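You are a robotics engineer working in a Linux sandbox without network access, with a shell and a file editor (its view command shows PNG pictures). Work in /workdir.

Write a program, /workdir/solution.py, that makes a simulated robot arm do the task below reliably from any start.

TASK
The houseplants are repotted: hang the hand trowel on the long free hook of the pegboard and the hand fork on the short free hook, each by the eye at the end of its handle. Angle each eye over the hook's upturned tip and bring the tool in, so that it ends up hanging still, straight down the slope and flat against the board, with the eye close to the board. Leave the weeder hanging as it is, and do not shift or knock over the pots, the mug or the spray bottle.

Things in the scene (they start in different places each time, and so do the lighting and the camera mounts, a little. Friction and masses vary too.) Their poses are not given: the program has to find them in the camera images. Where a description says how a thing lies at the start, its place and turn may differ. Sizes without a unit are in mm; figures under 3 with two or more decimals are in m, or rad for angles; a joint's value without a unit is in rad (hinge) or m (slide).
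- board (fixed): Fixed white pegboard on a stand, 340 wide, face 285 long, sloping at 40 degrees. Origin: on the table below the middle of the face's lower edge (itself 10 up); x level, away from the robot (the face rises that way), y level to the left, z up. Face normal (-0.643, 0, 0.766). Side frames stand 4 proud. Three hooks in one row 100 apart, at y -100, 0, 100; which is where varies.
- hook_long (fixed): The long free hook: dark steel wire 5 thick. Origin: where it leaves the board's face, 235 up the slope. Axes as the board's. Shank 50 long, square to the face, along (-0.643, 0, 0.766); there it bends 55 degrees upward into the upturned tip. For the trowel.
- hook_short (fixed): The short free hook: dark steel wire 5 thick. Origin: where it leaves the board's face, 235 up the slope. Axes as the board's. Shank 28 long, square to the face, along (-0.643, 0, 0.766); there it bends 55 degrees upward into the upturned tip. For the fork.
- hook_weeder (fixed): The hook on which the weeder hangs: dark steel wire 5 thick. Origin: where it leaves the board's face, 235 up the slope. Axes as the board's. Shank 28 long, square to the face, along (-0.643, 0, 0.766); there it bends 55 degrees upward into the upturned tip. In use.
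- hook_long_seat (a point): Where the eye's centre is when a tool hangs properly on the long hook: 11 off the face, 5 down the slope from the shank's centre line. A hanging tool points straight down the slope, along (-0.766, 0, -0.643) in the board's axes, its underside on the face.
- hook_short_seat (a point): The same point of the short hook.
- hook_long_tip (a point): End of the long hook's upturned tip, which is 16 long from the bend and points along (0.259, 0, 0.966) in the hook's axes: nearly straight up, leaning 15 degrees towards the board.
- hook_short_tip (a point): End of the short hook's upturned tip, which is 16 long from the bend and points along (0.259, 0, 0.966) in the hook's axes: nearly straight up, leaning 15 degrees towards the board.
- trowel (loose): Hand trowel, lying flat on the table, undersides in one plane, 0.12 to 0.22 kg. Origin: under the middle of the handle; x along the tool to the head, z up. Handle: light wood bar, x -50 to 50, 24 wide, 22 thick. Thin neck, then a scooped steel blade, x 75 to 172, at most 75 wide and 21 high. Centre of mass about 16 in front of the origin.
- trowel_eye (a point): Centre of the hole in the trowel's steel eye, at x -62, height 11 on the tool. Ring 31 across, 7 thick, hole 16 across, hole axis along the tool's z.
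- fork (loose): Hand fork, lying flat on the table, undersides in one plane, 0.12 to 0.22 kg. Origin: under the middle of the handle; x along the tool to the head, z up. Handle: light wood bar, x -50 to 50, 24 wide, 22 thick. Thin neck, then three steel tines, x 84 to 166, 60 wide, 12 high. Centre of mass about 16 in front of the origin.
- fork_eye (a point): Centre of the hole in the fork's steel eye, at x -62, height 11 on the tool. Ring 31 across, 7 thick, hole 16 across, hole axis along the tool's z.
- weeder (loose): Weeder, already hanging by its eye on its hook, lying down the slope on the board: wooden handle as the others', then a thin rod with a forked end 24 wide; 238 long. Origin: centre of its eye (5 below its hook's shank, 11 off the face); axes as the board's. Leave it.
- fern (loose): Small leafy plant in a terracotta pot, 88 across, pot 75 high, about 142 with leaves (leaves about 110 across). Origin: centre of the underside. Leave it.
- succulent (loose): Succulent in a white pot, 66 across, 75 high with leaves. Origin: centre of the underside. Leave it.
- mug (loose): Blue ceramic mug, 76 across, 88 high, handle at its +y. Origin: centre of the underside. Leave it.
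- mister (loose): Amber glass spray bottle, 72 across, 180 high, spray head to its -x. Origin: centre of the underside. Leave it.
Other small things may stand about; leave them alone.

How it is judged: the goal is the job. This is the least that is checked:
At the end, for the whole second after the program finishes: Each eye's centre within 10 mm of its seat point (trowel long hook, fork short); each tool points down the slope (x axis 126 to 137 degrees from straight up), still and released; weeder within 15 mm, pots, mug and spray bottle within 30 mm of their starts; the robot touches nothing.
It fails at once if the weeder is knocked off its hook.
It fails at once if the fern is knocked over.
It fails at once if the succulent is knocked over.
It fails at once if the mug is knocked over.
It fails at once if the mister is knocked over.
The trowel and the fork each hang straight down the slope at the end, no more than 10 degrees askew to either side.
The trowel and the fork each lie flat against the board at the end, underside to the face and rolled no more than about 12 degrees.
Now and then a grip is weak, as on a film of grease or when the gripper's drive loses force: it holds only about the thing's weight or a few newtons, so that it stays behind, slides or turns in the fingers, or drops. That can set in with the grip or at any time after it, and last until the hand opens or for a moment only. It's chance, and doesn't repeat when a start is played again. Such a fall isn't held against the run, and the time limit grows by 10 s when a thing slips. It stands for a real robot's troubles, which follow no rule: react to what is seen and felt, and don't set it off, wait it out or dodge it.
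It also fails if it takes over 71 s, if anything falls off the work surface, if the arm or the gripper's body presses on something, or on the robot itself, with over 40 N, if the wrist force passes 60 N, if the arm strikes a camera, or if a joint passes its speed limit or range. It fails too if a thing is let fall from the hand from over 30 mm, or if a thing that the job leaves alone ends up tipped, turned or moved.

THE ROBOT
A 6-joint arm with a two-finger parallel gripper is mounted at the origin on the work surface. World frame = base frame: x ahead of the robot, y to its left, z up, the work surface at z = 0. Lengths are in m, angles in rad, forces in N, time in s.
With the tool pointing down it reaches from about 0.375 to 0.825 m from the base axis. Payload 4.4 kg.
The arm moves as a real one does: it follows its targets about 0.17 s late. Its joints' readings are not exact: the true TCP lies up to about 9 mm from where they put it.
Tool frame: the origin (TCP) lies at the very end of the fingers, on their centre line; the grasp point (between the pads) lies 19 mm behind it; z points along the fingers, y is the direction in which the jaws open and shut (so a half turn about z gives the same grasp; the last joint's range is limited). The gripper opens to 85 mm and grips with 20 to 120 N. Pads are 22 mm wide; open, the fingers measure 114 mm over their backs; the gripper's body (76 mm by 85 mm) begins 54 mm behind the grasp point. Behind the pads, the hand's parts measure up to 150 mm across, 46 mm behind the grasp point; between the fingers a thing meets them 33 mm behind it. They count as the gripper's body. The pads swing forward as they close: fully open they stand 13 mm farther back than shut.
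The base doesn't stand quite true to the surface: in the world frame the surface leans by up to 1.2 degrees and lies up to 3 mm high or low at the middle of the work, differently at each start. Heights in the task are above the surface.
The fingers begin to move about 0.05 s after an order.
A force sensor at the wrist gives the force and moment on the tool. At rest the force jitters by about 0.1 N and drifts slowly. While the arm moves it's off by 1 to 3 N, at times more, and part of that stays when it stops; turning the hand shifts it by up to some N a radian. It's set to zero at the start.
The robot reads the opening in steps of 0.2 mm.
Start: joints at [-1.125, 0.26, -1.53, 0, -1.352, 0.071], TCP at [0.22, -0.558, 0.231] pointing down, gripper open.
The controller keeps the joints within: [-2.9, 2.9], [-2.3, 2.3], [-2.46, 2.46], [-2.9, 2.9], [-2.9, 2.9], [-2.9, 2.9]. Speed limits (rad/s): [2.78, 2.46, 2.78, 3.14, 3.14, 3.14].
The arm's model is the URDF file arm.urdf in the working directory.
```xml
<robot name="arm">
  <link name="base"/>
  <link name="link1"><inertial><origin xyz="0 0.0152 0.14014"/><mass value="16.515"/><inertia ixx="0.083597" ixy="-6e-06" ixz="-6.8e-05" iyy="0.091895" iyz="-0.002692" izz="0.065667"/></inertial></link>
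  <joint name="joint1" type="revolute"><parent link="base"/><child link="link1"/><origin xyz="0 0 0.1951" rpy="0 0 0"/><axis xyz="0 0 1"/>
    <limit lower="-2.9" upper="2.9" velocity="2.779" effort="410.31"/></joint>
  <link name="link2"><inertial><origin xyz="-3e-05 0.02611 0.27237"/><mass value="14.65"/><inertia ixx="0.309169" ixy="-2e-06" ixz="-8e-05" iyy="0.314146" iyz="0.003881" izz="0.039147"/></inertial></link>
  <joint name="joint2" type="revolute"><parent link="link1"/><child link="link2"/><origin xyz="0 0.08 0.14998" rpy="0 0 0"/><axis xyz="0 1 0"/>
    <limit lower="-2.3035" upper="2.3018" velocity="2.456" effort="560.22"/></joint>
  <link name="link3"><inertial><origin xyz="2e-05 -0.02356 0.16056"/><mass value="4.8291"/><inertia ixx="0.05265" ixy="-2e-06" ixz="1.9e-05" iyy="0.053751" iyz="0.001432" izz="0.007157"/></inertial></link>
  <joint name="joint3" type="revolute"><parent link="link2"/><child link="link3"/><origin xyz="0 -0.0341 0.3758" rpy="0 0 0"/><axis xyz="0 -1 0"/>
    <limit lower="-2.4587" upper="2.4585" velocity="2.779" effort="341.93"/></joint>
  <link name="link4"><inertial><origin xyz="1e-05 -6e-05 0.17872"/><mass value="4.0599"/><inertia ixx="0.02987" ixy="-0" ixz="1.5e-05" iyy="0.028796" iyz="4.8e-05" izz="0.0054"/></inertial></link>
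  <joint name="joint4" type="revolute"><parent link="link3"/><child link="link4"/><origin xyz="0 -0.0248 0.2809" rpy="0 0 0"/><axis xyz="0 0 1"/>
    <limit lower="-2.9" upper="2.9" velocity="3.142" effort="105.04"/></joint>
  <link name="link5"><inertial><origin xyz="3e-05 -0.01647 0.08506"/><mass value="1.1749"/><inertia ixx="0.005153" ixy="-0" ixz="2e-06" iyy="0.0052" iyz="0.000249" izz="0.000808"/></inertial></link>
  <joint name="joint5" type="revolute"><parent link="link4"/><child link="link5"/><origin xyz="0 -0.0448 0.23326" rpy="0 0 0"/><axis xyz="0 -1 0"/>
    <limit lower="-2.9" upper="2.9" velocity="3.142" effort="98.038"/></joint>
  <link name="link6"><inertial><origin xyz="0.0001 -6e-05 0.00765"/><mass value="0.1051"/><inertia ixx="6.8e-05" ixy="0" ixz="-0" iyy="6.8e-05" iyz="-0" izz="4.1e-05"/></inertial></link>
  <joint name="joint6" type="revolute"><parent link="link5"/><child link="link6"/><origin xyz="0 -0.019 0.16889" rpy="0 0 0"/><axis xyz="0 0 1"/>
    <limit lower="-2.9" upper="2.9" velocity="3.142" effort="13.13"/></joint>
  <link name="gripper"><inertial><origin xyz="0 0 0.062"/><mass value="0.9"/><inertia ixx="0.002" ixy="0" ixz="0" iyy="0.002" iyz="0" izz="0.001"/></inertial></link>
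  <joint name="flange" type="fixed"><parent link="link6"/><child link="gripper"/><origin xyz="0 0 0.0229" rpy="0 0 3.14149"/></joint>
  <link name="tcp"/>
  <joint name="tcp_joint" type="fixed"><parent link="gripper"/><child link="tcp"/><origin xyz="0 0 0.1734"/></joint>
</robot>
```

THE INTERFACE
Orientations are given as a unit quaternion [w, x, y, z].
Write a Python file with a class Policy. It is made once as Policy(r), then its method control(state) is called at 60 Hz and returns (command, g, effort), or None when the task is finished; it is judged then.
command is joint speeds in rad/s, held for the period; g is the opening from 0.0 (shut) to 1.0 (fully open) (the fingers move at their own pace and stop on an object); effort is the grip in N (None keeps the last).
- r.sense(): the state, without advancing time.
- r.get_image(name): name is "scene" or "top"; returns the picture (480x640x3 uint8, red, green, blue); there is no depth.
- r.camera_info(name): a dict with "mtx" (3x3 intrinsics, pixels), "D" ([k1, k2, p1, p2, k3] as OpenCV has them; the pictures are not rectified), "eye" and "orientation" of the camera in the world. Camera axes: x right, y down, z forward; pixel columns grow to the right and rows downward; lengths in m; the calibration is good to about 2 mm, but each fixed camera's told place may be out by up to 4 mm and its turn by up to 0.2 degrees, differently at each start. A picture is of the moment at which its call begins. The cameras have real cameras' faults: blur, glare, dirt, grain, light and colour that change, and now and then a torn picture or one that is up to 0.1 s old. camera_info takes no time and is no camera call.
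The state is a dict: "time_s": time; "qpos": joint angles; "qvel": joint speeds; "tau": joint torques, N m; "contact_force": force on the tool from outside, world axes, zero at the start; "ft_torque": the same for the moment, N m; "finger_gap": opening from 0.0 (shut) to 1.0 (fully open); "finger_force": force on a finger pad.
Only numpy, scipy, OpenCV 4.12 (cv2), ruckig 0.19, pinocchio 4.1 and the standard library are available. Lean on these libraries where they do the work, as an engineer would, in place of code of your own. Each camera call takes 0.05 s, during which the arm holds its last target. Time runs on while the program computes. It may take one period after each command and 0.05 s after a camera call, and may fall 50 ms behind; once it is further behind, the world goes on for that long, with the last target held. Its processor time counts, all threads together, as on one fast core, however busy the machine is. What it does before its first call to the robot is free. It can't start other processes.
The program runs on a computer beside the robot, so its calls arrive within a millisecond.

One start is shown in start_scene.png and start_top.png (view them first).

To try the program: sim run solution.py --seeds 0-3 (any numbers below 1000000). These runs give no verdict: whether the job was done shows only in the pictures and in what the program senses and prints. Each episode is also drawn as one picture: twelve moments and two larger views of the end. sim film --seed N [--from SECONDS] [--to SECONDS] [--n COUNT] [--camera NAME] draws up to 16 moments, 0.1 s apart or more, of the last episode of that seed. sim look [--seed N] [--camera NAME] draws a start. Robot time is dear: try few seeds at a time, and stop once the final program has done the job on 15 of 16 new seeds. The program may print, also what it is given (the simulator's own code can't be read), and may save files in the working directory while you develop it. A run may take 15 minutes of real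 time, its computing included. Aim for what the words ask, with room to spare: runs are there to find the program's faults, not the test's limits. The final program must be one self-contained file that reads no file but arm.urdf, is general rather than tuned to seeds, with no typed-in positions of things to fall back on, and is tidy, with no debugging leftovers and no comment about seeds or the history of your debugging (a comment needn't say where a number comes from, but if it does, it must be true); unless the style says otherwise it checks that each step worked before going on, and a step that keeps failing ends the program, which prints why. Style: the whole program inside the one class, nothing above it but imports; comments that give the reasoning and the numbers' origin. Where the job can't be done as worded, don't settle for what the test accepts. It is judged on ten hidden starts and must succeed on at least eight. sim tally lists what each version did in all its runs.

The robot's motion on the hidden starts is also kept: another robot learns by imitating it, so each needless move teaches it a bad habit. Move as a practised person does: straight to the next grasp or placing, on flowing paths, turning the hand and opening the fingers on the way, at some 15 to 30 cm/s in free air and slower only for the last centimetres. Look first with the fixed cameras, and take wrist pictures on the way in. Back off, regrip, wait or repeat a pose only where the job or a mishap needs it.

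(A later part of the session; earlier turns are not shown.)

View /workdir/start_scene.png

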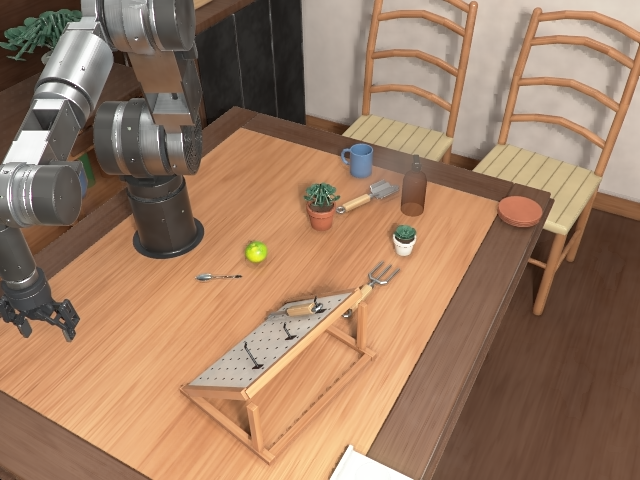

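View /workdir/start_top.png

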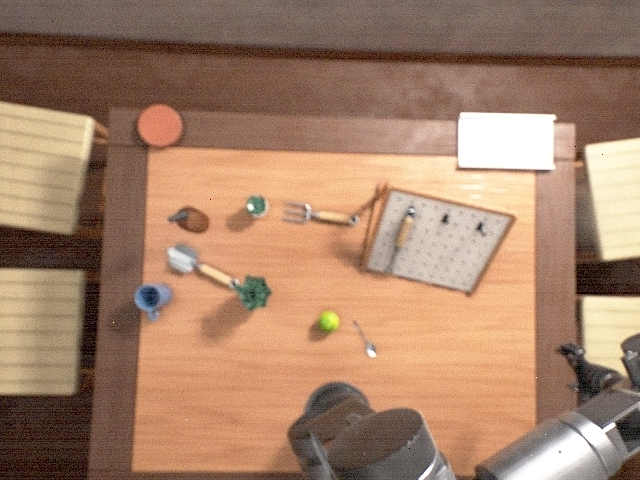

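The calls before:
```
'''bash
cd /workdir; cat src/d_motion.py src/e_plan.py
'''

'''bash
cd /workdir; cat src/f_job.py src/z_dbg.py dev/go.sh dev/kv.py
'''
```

```text
    # ---------------------------------------------------------------- motion

    def solve(self, hand, q, rounds=12):
        """Joint readings, nearest to q, at which the true hand has the given pose."""
        goal = pin.SE3(hand)
        for _ in range(rounds):
            true = q + self.x[self.STATE["arm"]]
            J = pin.computeFrameJacobian(self.arm, self.arm_data, true, self.tcp)
            pin.framesForwardKinematics(self.arm, self.arm_data, true)
            miss = pin.log6(self.arm_data.oMf[self.tcp].actInv(goal)).vector
            if np.abs(miss).max() < 1e-6:
                break
            change = np.linalg.solve(J.T @ J + 1e-5 * np.eye(6), J.T @ miss)
            q = q + change / max(1.0, np.abs(change).max() / 0.5)
        return q

    def command(self, q):
        """One period's command towards the joint target q, within 80 % of the speed limits."""
        speed = (np.clip(q, -self.JOINT_RANGE, self.JOINT_RANGE) - self.target) / self.DT
        speed /= max(1.0, np.max(np.abs(speed) / (0.8 * self.arm.velocityLimit)))
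        self.target, self.speed = self.target + speed * self.DT, speed
        return speed, self.opening, self.effort

    JOINT_RANGE = np.array([2.88, 2.28, 2.44, 2.88, 2.88, 2.88])

    def wait(self, seconds):
        for _ in range(round(seconds / self.DT)):
            yield self.command(self.target)

    def brake(self):
        speed = np.clip(self.speed, -1.5, 1.5)
        for share in np.linspace(1, 0, 12):
            yield self.command(self.target + share * speed * self.DT)

    def profile(self, duration_at_speed, ramp):
        """Share of a move done in each period, for a jerk-limited start and stop."""
        problem, path = ruckig.InputParameter(1), ruckig.Trajectory(1)
        speed = 1 / max(duration_at_speed, 1e-3)
        problem.target_position = [1.0]
        problem.max_velocity, problem.max_acceleration = [speed], [3 * speed / ramp]
        problem.max_jerk = [4 * speed / ramp ** 2]
        ruckig.Ruckig(1).calculate(problem, path)
        times = np.linspace(0, path.duration, int(path.duration / self.DT) + 2)[1:]
        return np.array([path.at_time(t)[0][0] for t in times])

    def force(self):
        return np.array(self.state["contact_force"])

    def gap(self):
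        return 0.085 * self.state["finger_gap"]

    def held(self):
        return next((name for name, (parent, _) in self.anchor.items() if parent == "hand"), None)

    def move_to(self, hand):
        """One period towards a hand pose, watching that a held tool is still there."""
        if self.held() and self.gap() < 0.012:
            raise self.Mishap("it slipped out of the fingers")
        return self.command(self.solve(hand, self.target))

    def settle(self):
        """Wait until the lagging arm has caught up and stands still."""
        goal = self.frame("hand", q=self.target)
        for _ in range(45):
            before = self.frame("hand")
            yield self.move_to(goal)
            now = self.frame("hand")
            if (np.linalg.norm(now[:3, 3] - goal[:3, 3]) < 0.003
                    and np.linalg.norm(now[:3, 3] - before[:3, 3]) < 0.006 * self.DT):
                return

    def travel(self, hands, gap=None):
        """Follow a route, setting the fingers' gap once under way."""
        bumps = 0
        for k, hand in enumerate(hands):
            if gap is not None and k > 0.3 * len(hands):
                self.opening = gap / 0.085
            if self.held() and self.frame("hand")[2, 3] > hands[0][2, 3] + 0.004:
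                self.effort = 70.0   # not before it is off the surface: squeezing presses it down
            # The sensor is off by several newtons while the arm moves.
            bumps = bumps + 1 if np.linalg.norm(self.force()) > 15 and k > 15 else 0
            if bumps > 1:
                for back in hands[max(k - 30, 0):max(k - 8, 1)][::-1]:
                    yield self.command(self.solve(back, self.target))
                yield from self.wait(0.2)
                raise self.Mishap("the hand bumped into something")
            yield self.move_to(hand)

    def glide(self, hand, speed=0.05):
        """A short straight move."""
        start = self.frame("hand", q=self.target)
        change = self.difference(start, hand)
        for s in self.profile(max(np.linalg.norm(change[:3]) / speed, np.linalg.norm(change[3:]) / 0.5), 0.25):
            yield self.move_to(start @ self.nudge(s * change))

    def back_off(self, distance):
        yield from self.glide(self.frame("hand", q=self.target) @ self.pose((0, 0, -distance)), 0.2)

    def feel(self, direction, distance, speed, threshold=2.5):
        """Creep along a direction until something resists.

        Returns the joint readings at that moment, having put the target there, or None.
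        """
        start = self.frame("hand", q=self.target)
        steps = int(distance / speed / self.DT)
        readings = [self.force() @ direction]
        for k in range(1, steps + 15):   # the arm arrives 0.2 s after its target
            yield self.move_to(self.pose(direction * distance * min(k / steps, 1)) @ start)
            readings.append(self.force() @ direction)
            if np.median(readings[-40:]) - readings[-1] > threshold and k > 3:
                touch = np.array(self.state["qpos"])
                yield self.command(touch)
                return touch
        return None

    # ---------------------------------------------------------------- clearance and planning

    @staticmethod
    def swing(gap):
        """How far the fingertips stand behind the TCP: they ride on links 57.5 mm long."""
        return 0.0572 - np.sqrt(0.0575 ** 2 - (gap / 2 - 0.0055) ** 2)

    def hand_balls(self, gap):
        """The hand and wrist as balls (x, y, z, radius) in the hand's frame."""
        half, back = 500 * gap, 1000 * self.swing(gap)
        knuckle = (58 + half / 10, 80 + half / 2)
        links = [((half + 7, back + 7), (half + 7, back + 42), 4.5, 5),   # finger
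                 ((half + 25, back + 45), knuckle, 6, 6),                 # outer link
                 ((half + 8, back + 48), (13, 92), 12, 4)]                # inner link
        balls = [(s * x, t * y, -depth, 7.5) for a, b, x, count in links
                 for y, depth in np.linspace(a, b, count) for s in (-1, 1) for t in (-1, 1)]
        balls += [(x, y, -90, 17) for x in (-21, 0, 21) for y in (-25, 0, 25)]
        balls += [(0, 0, -depth, 45) for depth in range(125, 300, 40)]
        return np.array(balls + [(0, 0, -365, 110)]) / 1000

    def tool_balls(self, name):
        width, height = {"trowel": (30, 12), "fork": (22, 7)}[name]
        balls = [(x, 0, 11, 12) for x in range(-66, 71, 17)]
        balls += [(x, y, height, 8) for x in range(88, 160, 17) for y in (-width, 0, width)]
        return np.array(balls + [(164, 0, 7, 8)]) / 1000

    def load_balls(self, gap, name=None, in_hand=None):
        balls = self.hand_balls(gap)
        if name is None:
            return balls
        tool = self.tool_balls(name)
        return np.vstack([balls, np.c_[self.apply(in_hand, tool[:, :3]), tool[:, 3]]])

    def obstacles(self, without=None):
        """Rounded boxes as (world to box, half sizes, corner radius in the x-y plane).

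        The first two are the surfaces on which tools lie: the table and the board's face.
        """
        table, face = self.frame("table"), self.frame("face")
        boxes = [(table, (-2000, 2000), (-2000, 2000), (-100, 0), 0),
                 (face, (-60, 238), (-184, 184), (-20, 0), 0),
                 (self.frame("board"), (0, 250), (-190, 190), (0, 20), 0),
                 (self.frame("board"), (190, 240), (-190, 190), (0, 150), 0)]
        for hook, y in self.hook_y.items():
            boxes.append((face, (-16, 3), (y - 3, y + 3), (0, self.SHANK[hook] + 12), 0))
        y = self.hook_y["weeder"]
        boxes.append((face, (-10, 230), (y - 15, y + 15), (0, 22), 0))
        for name, (x, y) in self.bystanders.items():
            radius, height = 1000 * np.array(self.BYSTANDERS[name])
            place = table @ self.pose((x, y, 0))
            # The fern's pot tapers and is narrower than its leaves.
            tiers = [(37, 0, 35), (44, 35, 75), (radius, 80, height)] if name == "fern" else [(radius, 0, height)]
            boxes += [(place, (-r, r), (-r, r), (low, high), r) for r, low, high in tiers]
            if name == "mug":
                boxes.append((place @ self.pose(yaw=self.mug_handle), (0, 68), (-18, 18), (15, 78), 10))
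        for name, (parent, _) in self.anchor.items():
            if parent != "hand" and name != without:
                boxes += [(self.frame(name), (-78, 75), (-13, 13), (0, 22), 0),
                          (self.frame(name), (75, 172), (-37, 37), (0, 20), 20)]
        return [(np.linalg.inv(T @ self.pose(np.mean(sides, 1) / 1000)), np.ptp(sides, 1) / 2000, r / 1000)
                for T, *sides, r in boxes]

    @staticmethod
    def clearance(poses, balls, obstacles):
        """Least distance from the balls to each obstacle (columns) in each pose (rows)."""
        poses = np.array(poses)
        centres = (poses[:, :3, :3] @ balls[:, :3].T + poses[:, :3, 3:]).astype(np.float32)
        columns = []
        for T, half, corner in obstacles:
            T = T.astype(np.float32)
            d = np.abs(T[:3, :3] @ centres + T[:3, 3:])
            d -= (half - (corner, corner, 0)).astype(np.float32)[:, None]
            across = (np.hypot(np.maximum(d[:, 0], 0), np.maximum(d[:, 1], 0))
                      + np.minimum(np.maximum(d[:, 0], d[:, 1]), 0) - np.float32(corner))
            distance = (np.hypot(np.maximum(across, 0), np.maximum(d[:, 2], 0))
                        + np.minimum(np.maximum(across, d[:, 2]), 0))
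            columns.append((distance - balls[:, 3]).min(1))
        return np.array(columns).T

    def reach(self, hand, near=None, spare=0.03):
        """Joint readings for a hand pose, with room to the joints' limits, or None."""
        if near is None:
            bearing = np.arctan2(hand[1, 3], hand[0, 3])
            turn = bearing - np.arctan2(hand[0, 1], -hand[1, 1])
            q = self.solve(hand, np.array([bearing, 0.1, -1.7, 0, -1.0, turn]), 30)
            q[5] = (q[5] + np.pi) % (2 * np.pi) - np.pi
        else:
            q = self.solve(hand, near, 30)
        arrived = np.abs(self.difference(self.frame("hand", q=q), hand)).max() < 1e-4
        # Joint 5 near zero is the wrist's singularity.
        return q if arrived and np.all(np.abs(q) < self.JOINT_RANGE - spare) and q[4] < -0.2 - spare else None

    def grip(self, along, tilt, flipped):
        """The hand's pose on a tool: place along the handle and lean towards the head.

        The lowest corner of the 22 mm wide pads stays 4.5 mm above the tool's underside, and the
        pads cross the handle's centre line at the given place.
        """
        height = 0.0045 + 0.011 * abs(np.sin(tilt))
        return (self.pose((along - (0.011 - height) * np.tan(tilt), 0, height), 0, tilt, np.pi)
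                @ self.pose(yaw=np.pi * flipped))

    def threading(self, name, travel, lean=0.0):
        """The tool's pose in the face's frame after its eye has gone `travel` along the wire.

        Travel is zero at the tip's end, and the eye comes to it from straight above. There the tool is nearly level, which keeps the
        butt of the handle off the wire; past the bend it tilts until it lies parallel to the face.
        A sideways lean, with which the hand keeps out of the top camera's view, fades on the way.
        """
        hook = self.HOOK_OF[name]
        root, bend, tip = self.hook_line(hook, self.hook_y[hook]) / 1000
        end = self.travel_to_seat(name)
        upright = np.array([-np.sin(self.SLOPE), 0, np.cos(self.SLOPE)])
        line = [tip + 0.05 * upright, tip, bend, root]
        marks = [-0.05, 0, 0.016, 0.016 + bend[2]]
        # Averaging over 8 mm of wire rounds the bend as the ring does.
        near = travel + np.linspace(-0.004, 0.004, 9)
        eye = np.array([np.interp(near, marks, axis).mean() for axis in np.transpose(line)])
        share = np.clip((travel - 0.006) / (end - 0.006), 0, 1)
        share = np.sin(share * np.pi / 2) ** 2
        level = self.pose(eye, 0, -self.SLOPE) @ self.pose(roll=lean * (1 - share))
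        return level @ self.pose(pitch=np.radians(5 + 35 * share)) @ self.pose(-self.EYE)

    def travel_to_seat(self, name):
        """Travel at which the tool is 5 mm short of the face (the eye lies 11 mm off it)."""
        return 0.016 + self.SHANK[self.HOOK_OF[name]] / 1000 - 0.011 - 0.005

    HOVER = -0.024   # travel at which the eye waits above the tip to be looked at

    def can_hang(self, name, grip, lean=0.0, spare=0.0):
        """Joint readings at the hover, if the tool can be hung from this grip, else None.

        A plan asks for spare room (in rad) so that it survives the later corrections.
        """
        face = self.frame("face")
        travels = (self.HOVER, 0.016, self.travel_to_seat(name) + 0.005)
        hands = [face @ self.threading(name, t, lean) @ grip for t in travels]
        first = q = self.reach(hands[0], None, spare)
        for hand in hands[1:]:
            q = None if q is None else self.reach(hand, q, spare)
        if q is None:
            return None
        room = self.clearance(hands, self.hand_balls(self.RELEASE_GAP), self.obstacles(name))
        return first if room[:, 2:].min() > 0.002 + spare / 10 and room[:, :2].min() > -0.001 else None

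    RELEASE_GAP = 0.044

    def choose_grip(self, name, tool, to_hang):
        """The best (grip, gap, joint readings) for a tool lying at a pose, or None.

        Best is upright at the centre of mass (x = 16 mm) with the fingers well open. A pot beside
        the handle pushes the choice along the handle, to a lean and to a narrower gap.
        """
        obstacles = self.obstacles(name)
        tilts = np.radians((-24, -16, -8, 0, 8) if to_hang else range(-48, 49, 8))
        options = list(itertools.product(np.arange(-0.036, 0.041, 0.0065), tilts))
        hands = [tool @ self.grip(along, tilt, False) for along, tilt in options]
        # The way in, along the fingers, has to be free as well.
        poses = [hand @ self.pose((0, 0, -back)) for hand in hands for back in (0, 0.03, 0.06)]
        off_surface = self.clearance(hands, self.hand_balls(0.024), obstacles[:2]).min(1) > 0.002
        ranked = []
        for gap in (0.064, 0.054, 0.046):
            room = self.clearance(poses, self.hand_balls(gap), obstacles[2:]).reshape(len(hands), -1).min(1)
            for (along, tilt), free, fits in zip(options, room, off_surface):
                if fits and free > (0.008 if to_hang else -0.002):
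                    cost = (abs(along - 0.016) / 0.03 + abs(tilt) / 0.4 + (0.064 - gap) / 0.012
                            + max(0.022 - free, 0) / 0.003)
                    ranked.append((cost, along, tilt, gap))
        tried = set()
        for _, along, tilt, gap in sorted(ranked):
            if (along, tilt) in tried:
                continue
            tried.add((along, tilt))
            found = []
            for flipped in (False, True):
                grip = self.grip(along, tilt, flipped)
                q = self.reach(tool @ grip)
                if q is None or self.reach(tool @ grip @ self.pose((0, 0, -0.1)), q) is None:
                    continue
                later = self.can_hang(name, grip, spare=0.06) if to_hang else q
                if later is not None:
                    found.append((abs(q[5] - self.target[5]) + abs(later[5] - q[5]), grip, q))
            if found:
                _, grip, q = min(found, key=lambda option: option[0])
                return grip, gap, q
        return None

    def choose_spot(self, name):
        """The nearest bare place on the table where the held tool can be laid and well regripped."""
        now = self.frame(name)
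        held = np.linalg.inv(now) @ self.frame("hand")
        table, middle = self.frame("table"), self.pose((0.016, 0, 0))
        centre, yaw = (now @ middle)[:2, 3], np.arctan2(now[1, 0], now[0, 0])
        places = self.box(np.arange(-0.4, 0.41, 0.025), np.arange(-0.4, 0.41, 0.025), (0, -0.4, 0.4, -0.8, 0.8))
        places = places[np.argsort(np.linalg.norm(places * (1, 1, 0.08), axis=1))] + (*centre, yaw)
        places = places[abs(np.hypot(places[:, 0], places[:, 1]) - 0.57) < 0.14]
        maps = self.colours(self.backdrop["top"])
        clutter = cv2.dilate(np.float32(cv2.blur(np.abs(maps["grey"]), (5, 5)) > 0.35), np.ones((9, 9)))
        obstacles, balls = self.obstacles(name)[1:], self.tool_balls(name)
        for batch in np.array_split(places, 20):
            spots = np.array([table @ self.pose((x, y, 0), a) @ np.linalg.inv(middle) for x, y, a in batch])
            under = np.array([self.apply(spot, balls[:, :3]) for spot in spots])
            spots = spots[(self.sample("top", clutter, under).max(1) == 0)
                          & (self.clearance(spots, balls, obstacles).min(1) > 0.02)
                          & (self.clearance(spots @ held, self.hand_balls(0.054), obstacles).min(1) > 0.012)
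                          & (self.clearance(spots @ self.grip(0.016, -0.14, False), self.hand_balls(0.064),
                                            obstacles).min(1) > 0.02)]
            for spot in spots:
                q = self.reach(self.pose(0.009 * table[:3, 2]) @ spot @ held, self.target)
                if q is not None and self.choose_grip(name, spot, True):
                    return q
        raise self.Failure(f"there is no free place to lay the {name} down")

    def choose_lean(self, name, grip):
        """The least sideways lean at which the arm leaves the eye in the top camera's view."""
        best = None
        for lean in np.radians((0, -5, 5, -10, 10, -15, 15, -20, 20)):
            q = self.can_hang(name, grip, lean, 0.04 if lean else 0.0)
            if q is None:
                continue
            tool = self.frame("face") @ self.threading(name, self.HOVER, lean)
            at = self.pixels("top", self.apply(np.linalg.inv(self.frame("top")) @ tool, self.EYE))
            window = (int(at[0]) - 8, int(at[1]) - 8, 17, 17)
            cost = self.cover("top", self.arm_hulls(q, 0.024), window, 0).mean() + abs(lean)
            if best is None or cost < best[0]:
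                best = (cost, lean, q)
        return best and best[1:]

    def choose_views(self, point):
        """Joint readings, one to either side, at which the arm hides little around a point."""
        around = (point * (1, 1, 0) + np.vstack([self.drum(r, [0.02]) for r in (0.08, 0.16, 0.24)]))[None]
        bearing, views = np.arctan2(point[1], point[0]), []
        for side in (-1, 1):
            options = []
            for turn in np.clip(bearing + side * np.array((0.4, 0.6, 0.8, 1.0)), -1.2, 1.2):
                hand = self.pose(yaw=turn) @ self.pose((0.48, 0, 0.27), roll=np.pi)
                q = np.r_[self.reach(hand)[:5], self.target[5]]
                hulls = self.arm_hulls(q, 0.0)
                hidden = sum(weight * self.sample(c, np.float32(self.cover(c, hulls, (0, 0, 640, 480), 0)), around).mean()
                             for c, weight in (("top", 1.0), ("scene", 0.4)))
                options.append((hidden + 0.25 * abs(q[0] - self.target[0]), q))
            views.append(min(options, key=lambda option: option[0]))
        return [q for _, q in sorted(views, key=lambda view: view[0])]

    def arm_hulls(self, q, gap):
        """Convex hulls, in world mm, that cover the arm; sizes were judged from pictures."""
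        hand = self.frame("hand", q=q)
        half = 500 * gap
        pieces = [(hand, self.box((-38, 38), (-43, 43), (-300, -73)))]
        for s in (-1, 1):
            finger = self.box((-13, 13), (s * half, s * (half + 15)), (-50, 0))
            links = np.vstack([self.box((-20, 20), (s * half, s * (half + 32)), [-42]),
                               self.box((-20, 20), (0, s * 70), (-105, -80))])
            pieces += [(hand, finger), (hand, links)]
        elbow, forearm, wrist = [self.arm_data.oMi[j].homogeneous for j in (3, 4, 5)]
        pieces += [(wrist, self.drum(55, (-102, 60))[:, [0, 2, 1]]),
                   (forearm, self.drum(65, (-120, 190))),
                   (elbow, self.rod((0, 0, 0), (0, -25, 200), 100))]
        return [1000 * self.apply(T, points / 1000) for T, points in pieces]

    def way(self, q):
        """The hand's pose as (x, y, z, bearing, lean aside, lean outwards, spin).

        Leans count from the arm's plane and the spin is unwrapped to follow joint 6, so blending
        two such rows keeps the wrist within its range.
        """
        hand = self.pose(yaw=-q[0]) @ self.frame("hand", q=q) @ self.pose(roll=np.pi)
        aside, outwards, spin = Rotation.from_matrix(hand[:3, :3]).as_euler("XYZ")
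        spin += 2 * np.pi * np.round((-0.7 * q[3] - q[5] - spin) / (2 * np.pi))
        return np.r_[self.frame("hand", q=q)[:3, 3], q[0], aside, outwards, spin]

    def hands_of(self, ways):
        hands = np.tile(np.eye(4), (len(ways), 1, 1))
        hands[:, :3, :3] = (Rotation.from_euler("z", ways[:, 3:4])
                            * Rotation.from_euler("XYZ", ways[:, 4:])).as_matrix()
        hands[:, :3, 3] = ways[:, :3]
        return hands @ self.pose(roll=np.pi)

    def route(self, goal, balls, exits, entries, least=(0.04, 0.04)):
        """Hand poses, one per period, from the present target to the joint readings `goal`.

        Three overlapping moves (out, across, in) make one flowing arc. Their lengths and the
        directions out and in are those of the quickest arc that keeps its distance.
        """
        first, last = self.way(self.target), self.way(goal)
        obstacles = self.obstacles()

        def room_at(ways):
            hands = self.hands_of(ways)
            # With joint 3 at its limit the wrist is 0.333 m from the shoulder (arm.urdf).
            wrists = hands[:, :3, 3] - 0.365 * hands[:, :3, 2]
            folded = np.linalg.norm(wrists - (0, 0, 0.345), axis=1) - 0.333
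            return np.c_[self.clearance(hands, balls, obstacles), folded]

        ends = room_at(np.array([first, last]))

        def arc(out, into):
            across = last - first + np.r_[into - out, 0, 0, 0, 0]
            legs = [self.profile(np.linalg.norm(out) / 0.24, 0.35),
                    self.profile(max(np.linalg.norm(across[:3]) / 0.3, abs(across[6]) / 1.5,
                                     np.abs(across[3:6]).max() / 0.7), 0.6),
                    self.profile(np.linalg.norm(into) / 0.2, 0.45)]
            begin = [0, np.searchsorted(legs[0], 0.4)]
            begin.append(max(begin[1] + len(legs[1]) - np.searchsorted(legs[2], 0.55), begin[1]))
            count = max(b + len(leg) for b, leg in zip(begin, legs))
            s = [np.pad(np.r_[np.zeros(b), leg], (0, count - b - len(leg)), "edge")[:, None]
                 for b, leg in zip(begin, legs)]
            ways = first + s[1] * across
            # Joint friction can make a slanting start dip, so the first 15 mm go straight up.
            veer = s[0] * np.tanh((s[0] * np.linalg.norm(out) / 0.015) ** 2)
            ways[:, :3] += np.hstack([veer, veer, s[0]]) / (veer[-1, 0] or 1, veer[-1, 0] or 1, 1) * out - s[2] * into
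            # A straight line between far bearings would pass too near the base: bow it outwards.
            radii = np.hypot(ways[:, 0], ways[:, 1])
            bow = max(min(0.42, radii[0], radii[-1]) - radii.min(), 0)
            ways[:, :2] += 4 * s[1] * (1 - s[1]) * bow * ways[radii.argmin(), :2] / radii.min()
            return ways

        def cost(ways):
            some = ways[::6]
            room = room_at(some)
            # Wanted: 30 mm, or near either end what is there plus a tenth of the way gone.
            wanted = np.minimum(0.03, np.minimum(*[
                free + 0.1 * np.linalg.norm(some[:, :3] - end[:3], axis=1, keepdims=True)
                for free, end in zip(ends, (first, last))]))
            return len(ways) * self.DT + 150 * np.maximum(wanted - room, 0).max(0).sum()

        choices = [[np.array(d) * length for d in directions for length in np.arange(low, 0.3, 0.04)]
                   for directions, low in zip((exits, entries), least)]
        # First the best height for both ends together, then each end for itself.
        legs = min(([np.array(d[0]) * max(low, top - end[2])
                     for d, low, end in zip((exits, entries), least, (first, last))]
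                    for top in np.arange(0.04, 0.3, 0.04)), key=lambda pair: cost(arc(*pair)))
        legs[0] = min(choices[0] + legs[:1], key=lambda out: cost(arc(out, legs[1])))
        legs[1] = min(choices[1] + legs[1:], key=lambda into: cost(arc(legs[0], into)))
        self.dbg_ways = arc(*legs) #DBG
        self.dbg_route = (legs, cost(arc(*legs)) - len(arc(*legs)) * self.DT) #DBG
        return self.hands_of(arc(*legs))
```

```text
    # ---------------------------------------------------------------- the job

    def reanchor(self, name, parent, nominal, kept, sigma):
        """Let a tool rest in another frame. `kept` marks the offsets that carry over."""
        part = self.STATE[name]
        value, H = self.linearise(lambda x: np.array(kept) * self.difference(
            self.frame(parent, x) @ nominal, self.frame(name, x)))
        F = np.eye(len(self.x))
        F[part] = H
        self.x[part], self.P = value, F @ self.P @ F.T
        self.P[part, part] += np.diag(np.square(sigma))
        self.anchor[name] = (parent, nominal)

    def pick(self, name, grip, gap, q):
        """Go to a lying tool and close the fingers on its handle."""
        up, self.last_lay = self.frame(name)[:3, 2], self.resting(name)
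        corners = self.box((-0.011, 0.011), (-gap / 2 - 0.004, gap / 2 + 0.004), [-self.swing(gap)])

        def tip_height(x, q):
            hand = np.linalg.inv(self.frame(name, x)) @ self.frame("hand", x, q)
            return self.apply(hand, corners)[:, 2].min()

        # The surface is as hard as the arm (100 N/mm), so as far as its height is in doubt the
        # fingers creep at 8 mm/s. If the doubt is too large for a good grip they feel for it.
        height, H = self.linearise(lambda x: tip_height(x, q))
        height, doubt = height.item(), np.sqrt((H @ self.P @ H.T).item())
        blind = doubt < 0.0018 or name in self.propped
        above = max(0.003 + 3 * doubt - height, 0.003)
        hand = self.pose(above * up) @ self.frame(name) @ grip
        fingers, now = -hand[:3, 2], self.frame("hand")
        route = self.route(self.solve(hand, q), self.hand_balls(gap), [-now[:3, 2], (0, 0, 1)], [fingers, up],
                           (0.04 if now[2, 3] < 0.22 else 0.0, 0.05))
        self.note('pick route', self.dbg_route, 'doubt', doubt) #DBG
        yield from self.travel(route, gap)
        yield from self.wait(0.2)
        touch = yield from self.feel(-up, above - 0.001 if blind else above + height + 4 * doubt, 0.008)
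        if touch is not None:
            self.note('touch', tip_height(self.x, touch), self.x[12:15]) #DBG
            if tip_height(self.x, touch) > 0.005 + 3 * doubt:
                yield from self.back_off(0.03)
                raise self.Mishap("the fingers met something above the surface")
            if name not in self.propped:
                self.observe(lambda x: tip_height(x, touch), [0.0006])
            back = self.pose(height * up) @ self.frame("hand", q=touch)
            for _ in range(15):   # at once, since joint friction delays every reversal
                yield self.move_to(back)
        elif not blind:
            raise self.Mishap("the fingers did not find the surface")

        self.opening, self.effort = 0.0, 20.0
        yield self.command(self.target)
        self.renew_backdrop(name, gap)
        for _ in range(40):
            before = self.gap()
            yield self.command(self.target)
            if self.gap() < 0.03 and before - self.gap() < 0.0003:
                break
        self.note('gap', self.gap(), self.state["finger_force"], self.force()) #DBG
        if not 0.019 < self.gap() < 0.029:
            self.opening = gap / 0.085
            yield from self.wait(0.3)
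            raise self.Mishap("the fingers did not close on the handle")
        # The jaws centre and square the handle; its place along them and its pitch carry over.
        self.reanchor(name, "hand", np.linalg.inv(grip), (1, 0, 1, 0, 1, 0),
                      (0.002, 0.001, 0.0015, 0.02, 0.02, 0.015))
        self.x[self.STATE[name]][2] -= 0.0015   # it is seen to sit this much lower, on average
        self.propped.discard(name)

    def renew_backdrop(self, name, gap):
        """While the fingers close, picture the scene as it will look behind the carried tool."""
        gone = self.hulls_of(name)
        if self.hung:
            self.backdrop = {c: self.picture(c) for c in self.CAMERAS}
            gone += self.arm_hulls(self.state["qpos"], gap)
        for camera, picture in self.backdrop.items():
            hole = self.cover(camera, gone, (0, 0, *picture.shape[1::-1]), 4)
            known = cv2.resize(np.float32(~hole), None, fx=0.125, fy=0.125, interpolation=cv2.INTER_AREA)
            small = cv2.resize(picture * ~hole[..., None], known.shape[::-1], interpolation=cv2.INTER_AREA)
            fill = cv2.GaussianBlur(small, (0, 0), 2) / (cv2.GaussianBlur(known, (0, 0), 2)[..., None] + 1e-9)
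            picture[hole] = cv2.resize(fill, hole.shape[::-1])[hole]

    def hand_on(self, name):
        """The hand's pose on the held tool."""
        return np.linalg.inv(self.frame(name)) @ self.frame("hand")

    def carry(self, name, goal):
        """Take the held tool to joint readings `goal`, veering away from what overhangs it."""
        hand, balls = self.frame("hand"), self.load_balls(0.024, name, np.linalg.inv(self.hand_on(name)))
        exits, obstacles = [np.array((0, 0, 1.0))], self.obstacles()[1:]
        for slant in (0.2, 0.45, 0.8):
            ways_out = [self.pose(yaw=a, pitch=slant)[:3, 2] for a in np.arange(0, 6.2, np.pi / 6)]
            poses = [self.pose(d * length) @ hand for d in ways_out for length in np.arange(0.02, 0.15, 0.02)]
            room = self.clearance(poses, balls, obstacles).reshape(len(ways_out), -1).min(1)
            exits.append(ways_out[room.argmax()])
        route = self.route(goal, balls, exits, [(0, 0, 1)], (0.03, 0.02))
        self.note('carry route', self.dbg_route) #DBG
        yield from self.travel(route)

    def lay_down(self, name):
        """Lay the held tool on a free part of the table and let go."""
        yield from self.carry(name, self.choose_spot(name))
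        # The route ends 9 mm up. In a light grip the handle gives if it meets the table early.
        self.effort = 20.0
        yield from self.wait(0.2)
        yield from self.feel(-self.frame("table")[:3, 2], 0.005, 0.01)
        on_table = np.linalg.inv(self.frame("table")) @ self.frame(name)
        flat = self.pose((*on_table[:2, 3], 0), np.arctan2(on_table[1, 0], on_table[0, 0]))
        self.reanchor(name, "table", flat, (1, 1, 0, 0, 0, 1), (0.002, 0.002, 0.0003, 0.003, 0.003, 0.02))
        self.opening, self.last_lay = 0.054 / 0.085, ("table", flat)
        yield from self.wait(0.3)

    def look_at_held(self, name):
        """Measure the held tool against the board. If it has moved in the fingers, find how."""
        pictures, hidden = self.look()
        q = self.state["qpos"] #DBG
        self.keep(name=name, pictures=pictures, q=q) #DBG
        eye = lambda: 1000 * self.apply(np.linalg.inv(self.frame("face")) @ self.frame(name, q=q), self.EYE) #DBG
        e0 = eye() #DBG
        before = self.x.copy(), self.P.copy()
        fits = [self.fit(c, pictures[c], name, self.shapes[name], hidden, self.backdrop[c])
                for c in self.CAMERAS]
        self.note('look', np.array([f or (0, 0) for f in fits]).ravel(), eye() - e0, 'inhand', 1000 * self.x[self.STATE[name]], 'arm', 1000 * self.x[18:24]) #DBG
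        surprise = max(chi for quality, chi in filter(None, fits + [(1, 0)]) if quality > self.FIT_GOOD)
        if max(quality for quality, _ in filter(None, fits + [(0, 0)])) > 0.55 and surprise < 25:
            return True
        # Between the pads it can slide and turn about the line of the jaws.
        nominal = self.x, self.P
        self.x, self.P = before
        pads = self.pose((0, 0, -0.008))
        guesses = [("hand", pads @ self.pose(pitch=turn) @ np.linalg.inv(pads) @ np.linalg.inv(self.hand_on(name)),
                    (0.008, 0.001, 0.005, 0.02, 0.1, 0.015)) for turn in np.arange(-0.8, 0.81, 0.2)]
        quality = self.best_fit(name, guesses, pictures, hidden, self.backdrop)
        self.note('wide look', quality, eye() - e0, self.difference(np.linalg.inv(self.grip(0, 0, False)), np.linalg.inv(self.hand_on(name)))) #DBG
        return quality > 0.5

    def thread(self, name, lean, aim):
        """Pass the eye over the tip, down the shank and into its seat, off the wire's line by `aim`.

        Returns None when the tool hangs. Otherwise it backs out and returns a better aim.
        """
        face, held = self.frame("face"), self.hand_on(name)
        end = self.travel_to_seat(name)
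        hover = self.pose(aim) @ face @ self.threading(name, self.HOVER, lean) @ held
        # What the last look found is put right over the first 6 mm, or beforehand if it is much.
        if np.linalg.norm(self.difference(hover, self.frame("hand", q=self.target))[:3]) > 0.01:
            yield from self.glide(hover)
        offset = self.difference(hover, self.frame("hand", q=self.target))
        along_shank = (end - 0.006) / 1.8   # the hand takes 1.8 s to tilt
        pace = [(self.HOVER, 0.012), (self.HOVER + 0.003, 0.022), (0.004, 0.022),
                (0.01, along_shank), (end - 0.004, along_shank), (end, 0.012)]
        rest = felt = self.force()
        travel, patience, gone, given = self.HOVER, 1.0, [], aim.copy()
        self.tag = 'thread' #DBG
        while travel < end:
            tool = self.pose(given) @ face @ self.threading(name, travel, lean)
            behind = self.apply(self.frame(name), self.EYE) - self.apply(tool, self.EYE)
            felt = felt + 0.3 * (self.force() - felt)
            push = (felt - rest) @ tool[:3, :3]
            # At the tip, an upward push means that the tool has come down on it.
            if push[2] > (2.5 if travel < 0.006 else 8) or np.linalg.norm(push) > 25:
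                self.note('caught', travel, push, behind) #DBG
                for hand in gone[-10::-1]:
                    yield self.move_to(hand)
                yield from self.settle()
                # Well above the ring only the handle's butt can meet the tip. The ring's round
                # section pushes towards the better place.
                away = np.array([1.0, 0]) if behind[2] - travel > 0.01 else push[:2]
                return aim + 0.003 * tool[:3, :2] @ away / max(np.linalg.norm(away), 1.0)
            # Give way to the wire, beyond the 3 N by which the moving sensor is off.
            excess = np.sign(push[:2]) * np.maximum(np.abs(push[:2]) - 3, 0)
            given += tool[:3, :2] @ excess * 0.002 * self.DT
            # The butt passes the tip 15 mm before the eye does; by then the arm must be on line.
            if -0.017 < travel < -0.008 and np.linalg.norm(behind[:2]) > 0.002 and patience > 0:
                patience -= self.DT
            else:
                travel += np.interp(travel, *zip(*pace)) * self.DT
            fade = np.cos(np.pi / 2 * np.clip((travel - self.HOVER) / 0.006, 0, 1)) ** 2
            gone.append(tool @ held @ self.nudge(fade * offset))
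            yield self.move_to(gone[-1])
        self.note('waited', 1 - patience) #DBG
        self.tag = 'tug' #DBG
        if (yield from self.seat(name)):
            return None
        yield from self.glide(gone[-1])
        for hand in gone[::-1]:
            yield self.move_to(hand)
        yield from self.settle()
        return aim

    def seat(self, name):
        """Draw the tool down the slope until the hook holds it, and only then let go."""
        face, y = self.frame("face"), self.hook_y[self.HOOK_OF[name]] / 1000
        yield from self.wait(0.15)
        touch = yield from self.feel(face[:3, 0], 0.013, 0.012)
        if touch is not None: #DBG
            self.note('tug', 1000 * (self.apply(np.linalg.inv(face) @ self.frame(name, q=touch), self.EYE) - (0, y, 0))) #DBG
        if touch is None:
            # A weak grip slides before the pull shows; then the pictures have to tell.
            if not self.look_at_held(name):
                return False
            eye = self.apply(np.linalg.inv(self.frame("face")) @ self.frame(name), self.EYE)
            self.note('no tug', eye - (0, y, 0)) #DBG
            if np.hypot(eye[0] - 0.002, eye[1] - y) > 0.007:
                return False
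        self.tag = '' #DBG
        self.opening = self.RELEASE_GAP / 0.085
        self.anchor[name] = ("face", self.seat_pose(name))
        self.reset(name, 0, self.HANGING)
        self.hung.add(name)
        yield from self.wait(0.25)
        return True

    HANGING = (0.004, 0.004, 0.001, 0.02, 0.02, 0.08)

    def seat_pose(self, name):
        """A hanging tool in the face's frame: its eye is 5 mm down the slope from the shank."""
        return self.pose((0.005 - self.EYE[0], self.hook_y[self.HOOK_OF[name]] / 1000, 0))

    def hang(self, name):
        lean, q = self.choose_lean(name, self.hand_on(name)) or (None, None)
        if q is None:
            raise self.Mishap("it cannot be hung from this grip")
        self.note('lean', lean, q) #DBG
        yield from self.carry(name, q)
        yield from self.settle()
        aim = np.zeros(3)
        for _ in range(3):
            if not self.look_at_held(name):
                raise self.Mishap("it is not to be seen in the hand")
            yield self.command(self.target)
            if self.can_hang(name, self.hand_on(name), lean) is None:
                lean, _ = self.choose_lean(name, self.hand_on(name)) or (None, None)
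                if lean is None:
                    raise self.Mishap("it has turned too far in the fingers")
            aim = yield from self.thread(name, lean, aim)
            if aim is None:
                return
            part = self.STATE[name]   # the contact may have moved it in the fingers
            self.P[part, part] += np.diag(np.square((0.001, 0.0005, 0.001, 0.01, 0.04, 0.01)))
        raise self.Mishap("the eye did not go over the hook")

    def put_up(self, name):
        """Take a tool from where it lies to its hook."""
        choice = self.choose_grip(name, self.frame(name), True)
        if choice is None:
            # A pot beside the handle, or the range of joint 6, bars every grip from which it
            # could be hung: draw it out, or turn it, first.
            choice = self.choose_grip(name, self.frame(name), False)
            if choice is None:
                raise self.Failure(f"the hand has no room to take the {name}")
            self.note(name, 'fetch grip', choice[0][:3, 3], choice[0][0, 2], choice[1:]) #DBG
            yield from self.pick(name, *choice)
            yield from self.lay_down(name)
            choice = self.choose_grip(name, self.frame(name), True)
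            if choice is None:
                raise self.Mishap("it still lies awkwardly")
        self.note(name, 'grip', choice[0][:3, 3], choice[0][0, 2], choice[1:]) #DBG
        yield from self.pick(name, *choice)
        yield from self.hang(name)

    def look(self):
        """Pictures from both cameras, and the hulls of the arm that is in them."""
        pictures = {c: self.picture(c) for c in self.CAMERAS}
        self.state = self.r.sense()
        return pictures, self.arm_hulls(self.state["qpos"], self.gap())

    def withdraw(self):
        """Lift the open hand off a hanging tool, between straight up and along the fingers."""
        hand = self.frame("hand", q=self.target)
        yield from self.glide(self.pose((0, 0, 0.06) - 0.03 * hand[:3, 2]) @ hand, 0.2)
        yield from self.settle()

    def relocate(self, name):
        """Find a tool that is not where it should be, moving the arm out of the way if need be."""
        point = self.frame(name)[:3, 3]
        del self.anchor[name]
        self.hung.discard(name)
        self.propped.discard(name)
        self.opening = self.RELEASE_GAP / 0.085
        yield from self.wait(0.3)
        for view in [None] + self.choose_views(point):
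            if view is not None:
                hand = self.frame("hand")
                yield from self.travel(self.route(view, self.hand_balls(self.RELEASE_GAP), [(0, 0, 1), -hand[:3, 2]],
                                                  [(0, 0, 1)], (0.06 if hand[2, 3] < 0.22 else 0.0, 0.0)))
                yield from self.settle()
            pictures, arm = self.look()
            self.keep(name=name, pictures=pictures, q=self.state['qpos'], lost=True) #DBG
            seat = self.frame("face") @ self.seat_pose(name)
            if np.linalg.norm(point - seat[:3, 3]) < 0.12 and self.find_hanging(name, pictures, arm):
                self.hung.add(name)
                return
            if view is None:   # the hand is in the way of a search, but it may have stayed behind
                before = self.x, self.P, self.anchor
                stayed = [(*self.last_lay, self.LYING)]
                if (np.linalg.norm(point - (self.frame(stayed[0][0]) @ stayed[0][1])[:3, 3]) < 0.06
                        and self.best_fit(name, stayed, pictures, arm + self.scenery()) > 0.65):
                    self.note('stayed', self.x[self.STATE[name]]) #DBG
                    return
                self.x, self.P, self.anchor = before
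            elif self.find_fallen(name, pictures, arm):
                for other in set(self.anchor) - {name} - self.hung:   # it may have been struck
                    if self.best_fit(other, [(*self.resting(other), self.LYING)], pictures,
                                     arm + self.scenery() + self.hulls_of(name)) < 0.55:
                        self.find_on_table(other, pictures, self.colours(pictures["top"]),
                                           arm + self.scenery() + self.hulls_of(name))
                return
        raise self.Failure(f"the {name} is not to be found")

    def resting(self, name):
        parent, nominal = self.anchor[name]
        return parent, nominal @ self.nudge(self.x[self.STATE[name]])

    def recover(self, name):
        """After a mishap, get the tool lying at a known place and the hand empty."""
        yield from self.brake()
        if self.held() and self.gap() > 0.012:
            try:
                yield from self.lay_down(name)
            except self.Mishap:
                yield from self.brake()
                if self.gap() > 0.012:
                    raise self.Failure(f"the {name} cannot be laid down") from None
        yield from self.relocate(name)

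    def straighten(self, name):
        """Regrip a tool that hangs askew, turn it about its eye and seat it again."""
        choice = self.choose_grip(name, self.frame(name), True)
        if choice is None:
            raise self.Failure(f"the {name} hangs askew and cannot be gripped")
        yield from self.pick(name, *choice)
        self.hung.discard(name)
        level = self.frame("face") @ self.threading(name, self.travel_to_seat(name))
        yield from self.glide(self.pose(0.002 * level[:3, 0]) @ level @ self.hand_on(name), 0.02)
        if not (yield from self.seat(name)):
            raise self.Failure(f"the {name} does not catch on its hook")

    def faulty(self):
        """A tool that the pictures show not to hang well, and whether it is on its hook."""
        pictures, arm = self.look()
        self.keep(pictures=pictures, q=self.state['qpos'], final=True) #DBG
        for name in self.HOOK_OF:
            found = self.find_hanging(name, pictures, arm)
            if found is None or found > np.radians(7):
                return name, found is not None
        return None, True

    def work(self):
        self.survey()
        self.note('surveyed', self.hook_y) #DBG
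        setbacks = 0
        while True:
            name = next((name for name in self.HOOK_OF if name not in self.hung), None)
            try:
                if name is not None:
                    if self.frame(name)[2, 2] < 0:
                        raise self.Failure(f"the {name} has landed upside down")
                    yield from self.put_up(name)
                    continue
                yield from self.withdraw()
                name, on_hook = self.faulty()
                if name is None:
                    print("Both tools hang on their hooks.")
                    return
                if not on_hook:
                    raise self.Mishap("it is not seen on its hook")
                setbacks += 1
                yield from self.straighten(name)
            except self.Mishap as reason:
                setbacks += 1
                print(f"{name} at {self.state['time_s']:.1f} s: {reason}")
                if setbacks <= 4:
                    yield from self.recover(name)
            if setbacks > 4:
                raise self.Failure(f"too many setbacks, the last with the {name}")

    tag = ''
    def note(self, *a):
        np.set_printoptions(precision=3, suppress=True, linewidth=200)
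        print('%.1f' % self.state['time_s'], *[round(v, 4) if isinstance(v, float) else v for v in a])
    def keep(self, **k):
        if len(self.kept) > 6: return
        if 'pictures' in k: k['pictures'] = {c: v.astype(np.float16) for c, v in k['pictures'].items()}
        self.kept.append(dict(k, x=self.x.copy(), P=self.P.copy(), anchor=dict(self.anchor), t=self.state['time_s'], backdrop={c: v.astype(np.float16) for c, v in self.backdrop.items()}))
    def job(self):
        import pickle
        L = []; self.kept = []; weak = False
        fn = 'data/run_%d.pkl' % (self.info['top']['eye'][0] * 1e5); print(fn)
        def dump(full):
            pickle.dump(dict(L=L if full else L[-150:], kept=self.kept if full else [], x=self.x, info=self.info, hook_y=self.hook_y, by=self.bystanders), open(fn, 'wb'))
        try:
            for c in self.work():
                n = self.held(); e = et = np.zeros(3)
                if n and self.tag:
                    Fi = np.linalg.inv(self.frame('face')); o = (0, self.hook_y[self.HOOK_OF[n]] / 1000, 0)
                    e = self.apply(Fi @ self.frame(n), self.EYE) - o; et = self.apply(Fi @ self.frame(n, q=self.target), self.EYE) - o
                L.append(dict(self.state, target=self.target.copy(), tag=self.tag, eye=e, teye=et, hand=self.frame('hand'), face=self.frame('face')))
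                if np.linalg.norm(self.force()) > 42: dump(False)
                if n and self.effort > 50 and self.state['finger_force'] < 40 and not weak and len(L) > 20 and L[-12]['finger_force'] > 50:
                    weak = True; self.note('WEAK force', self.state['finger_force'], self.gap())
                yield c
        except self.Mishap as m:
            self.note('MISHAP', m, self.gap())
            yield from self.brake()
            yield from self.wait(1.5)
        finally:
            dump(True)
#!/bin/bash
cd /workdir; cat src/[a-z]_*.py > dev/dbg.py; sim run dev/dbg.py --seeds $1 > dev/last.log; cat dev/last.log >> dev/all.log; grep -vE "route|surveyed|printed|lean|drawn" dev/last.log | sed 's/(forces smoothed.*limit)//' | cut -c1-190
from off import *
P=cls()
def restore(fn):
    d=pickle.load(open(fn,'rb'));p=P(R({'top_info':d['info']['top'],'scene_info':d['info']['scene'],'state':d['L'][0]}));p.hook_y=d['hook_y'];p.bystanders=d['by'];p.mug_handle=3.;p.note=lambda*a:print(*a);p.keep=lambda**k:0;return d,p
def setk(p,k,d):
    p.x=k['x'].copy();p.P=k['P'].copy();p.anchor=dict(k['anchor']);p.state=dict(p.state,qpos=k['q']);p.backdrop={c:v.astype('f') for c,v in k['backdrop'].items()};p.bare={c:v.astype('f') for c,v in d['kept'][0]['backdrop'].items()}
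    return {c:v.astype('f') for c,v in k['pictures'].items()}
def show(p,pics,centre,rad=(70,50),arm=True):
    row=[]
    for c in p.CAMERAS:
        V=np.linalg.inv(p.frame(c));u,v=p.pixels(c,p.apply(V,centre)).astype(int);S=6;l,t=u-rad[0],v-rad[1]
        im=cv2.resize(np.clip(np.exp(pics[c][t:v+rad[1],l:u+rad[0]])-8,0,255).astype(np.uint8),None,fx=S,fy=S,interpolation=cv2.INTER_CUBIC)[...,::-1].copy()
        items=[(p.frame('face'),[x for x in p.board_shape(p.hook_y) if x[0] in(0,1,2)],(0,200,0))]+[(p.frame(n),p.shapes[n],(255,0,0)) for n in p.anchor]
        if arm: items.append((np.eye(4),[(0,h) for h in p.arm_hulls(p.state['qpos'],.024)],(0,0,255)))
        for T,sh,col in items:
            for _,pts in sh:
                at=(p.pixels(c,p.apply(V@T,pts/1000))-(l,t)+.5)*S-.5;cv2.polylines(im,[cv2.convexHull(np.round(at).astype(np.int32))],True,col,1)
        row.append(im)
    return np.hstack(row)
if __name__=='__main__':
    rows=[]
    for a in sys.argv[1:]:
        f,i=a.split(':');d,p=restore(f'data/run_{f}.pkl');k=d['kept'][int(i)];pics=setk(p,k,d)
        if k.get('final'):
            rows.append(show(p,pics,p.frame('face')[:3,3]+(-.04,0,-.02)))
        else:
            p.look=lambda:(pics,p.arm_hulls(k['q'],.024));p.look_at_held(k['name']);rows.append(show(p,pics,p.apply(p.frame(k['name']),(-.02,0,0))))
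    cv2.imwrite('pics/z.png',np.vstack(rows))
```

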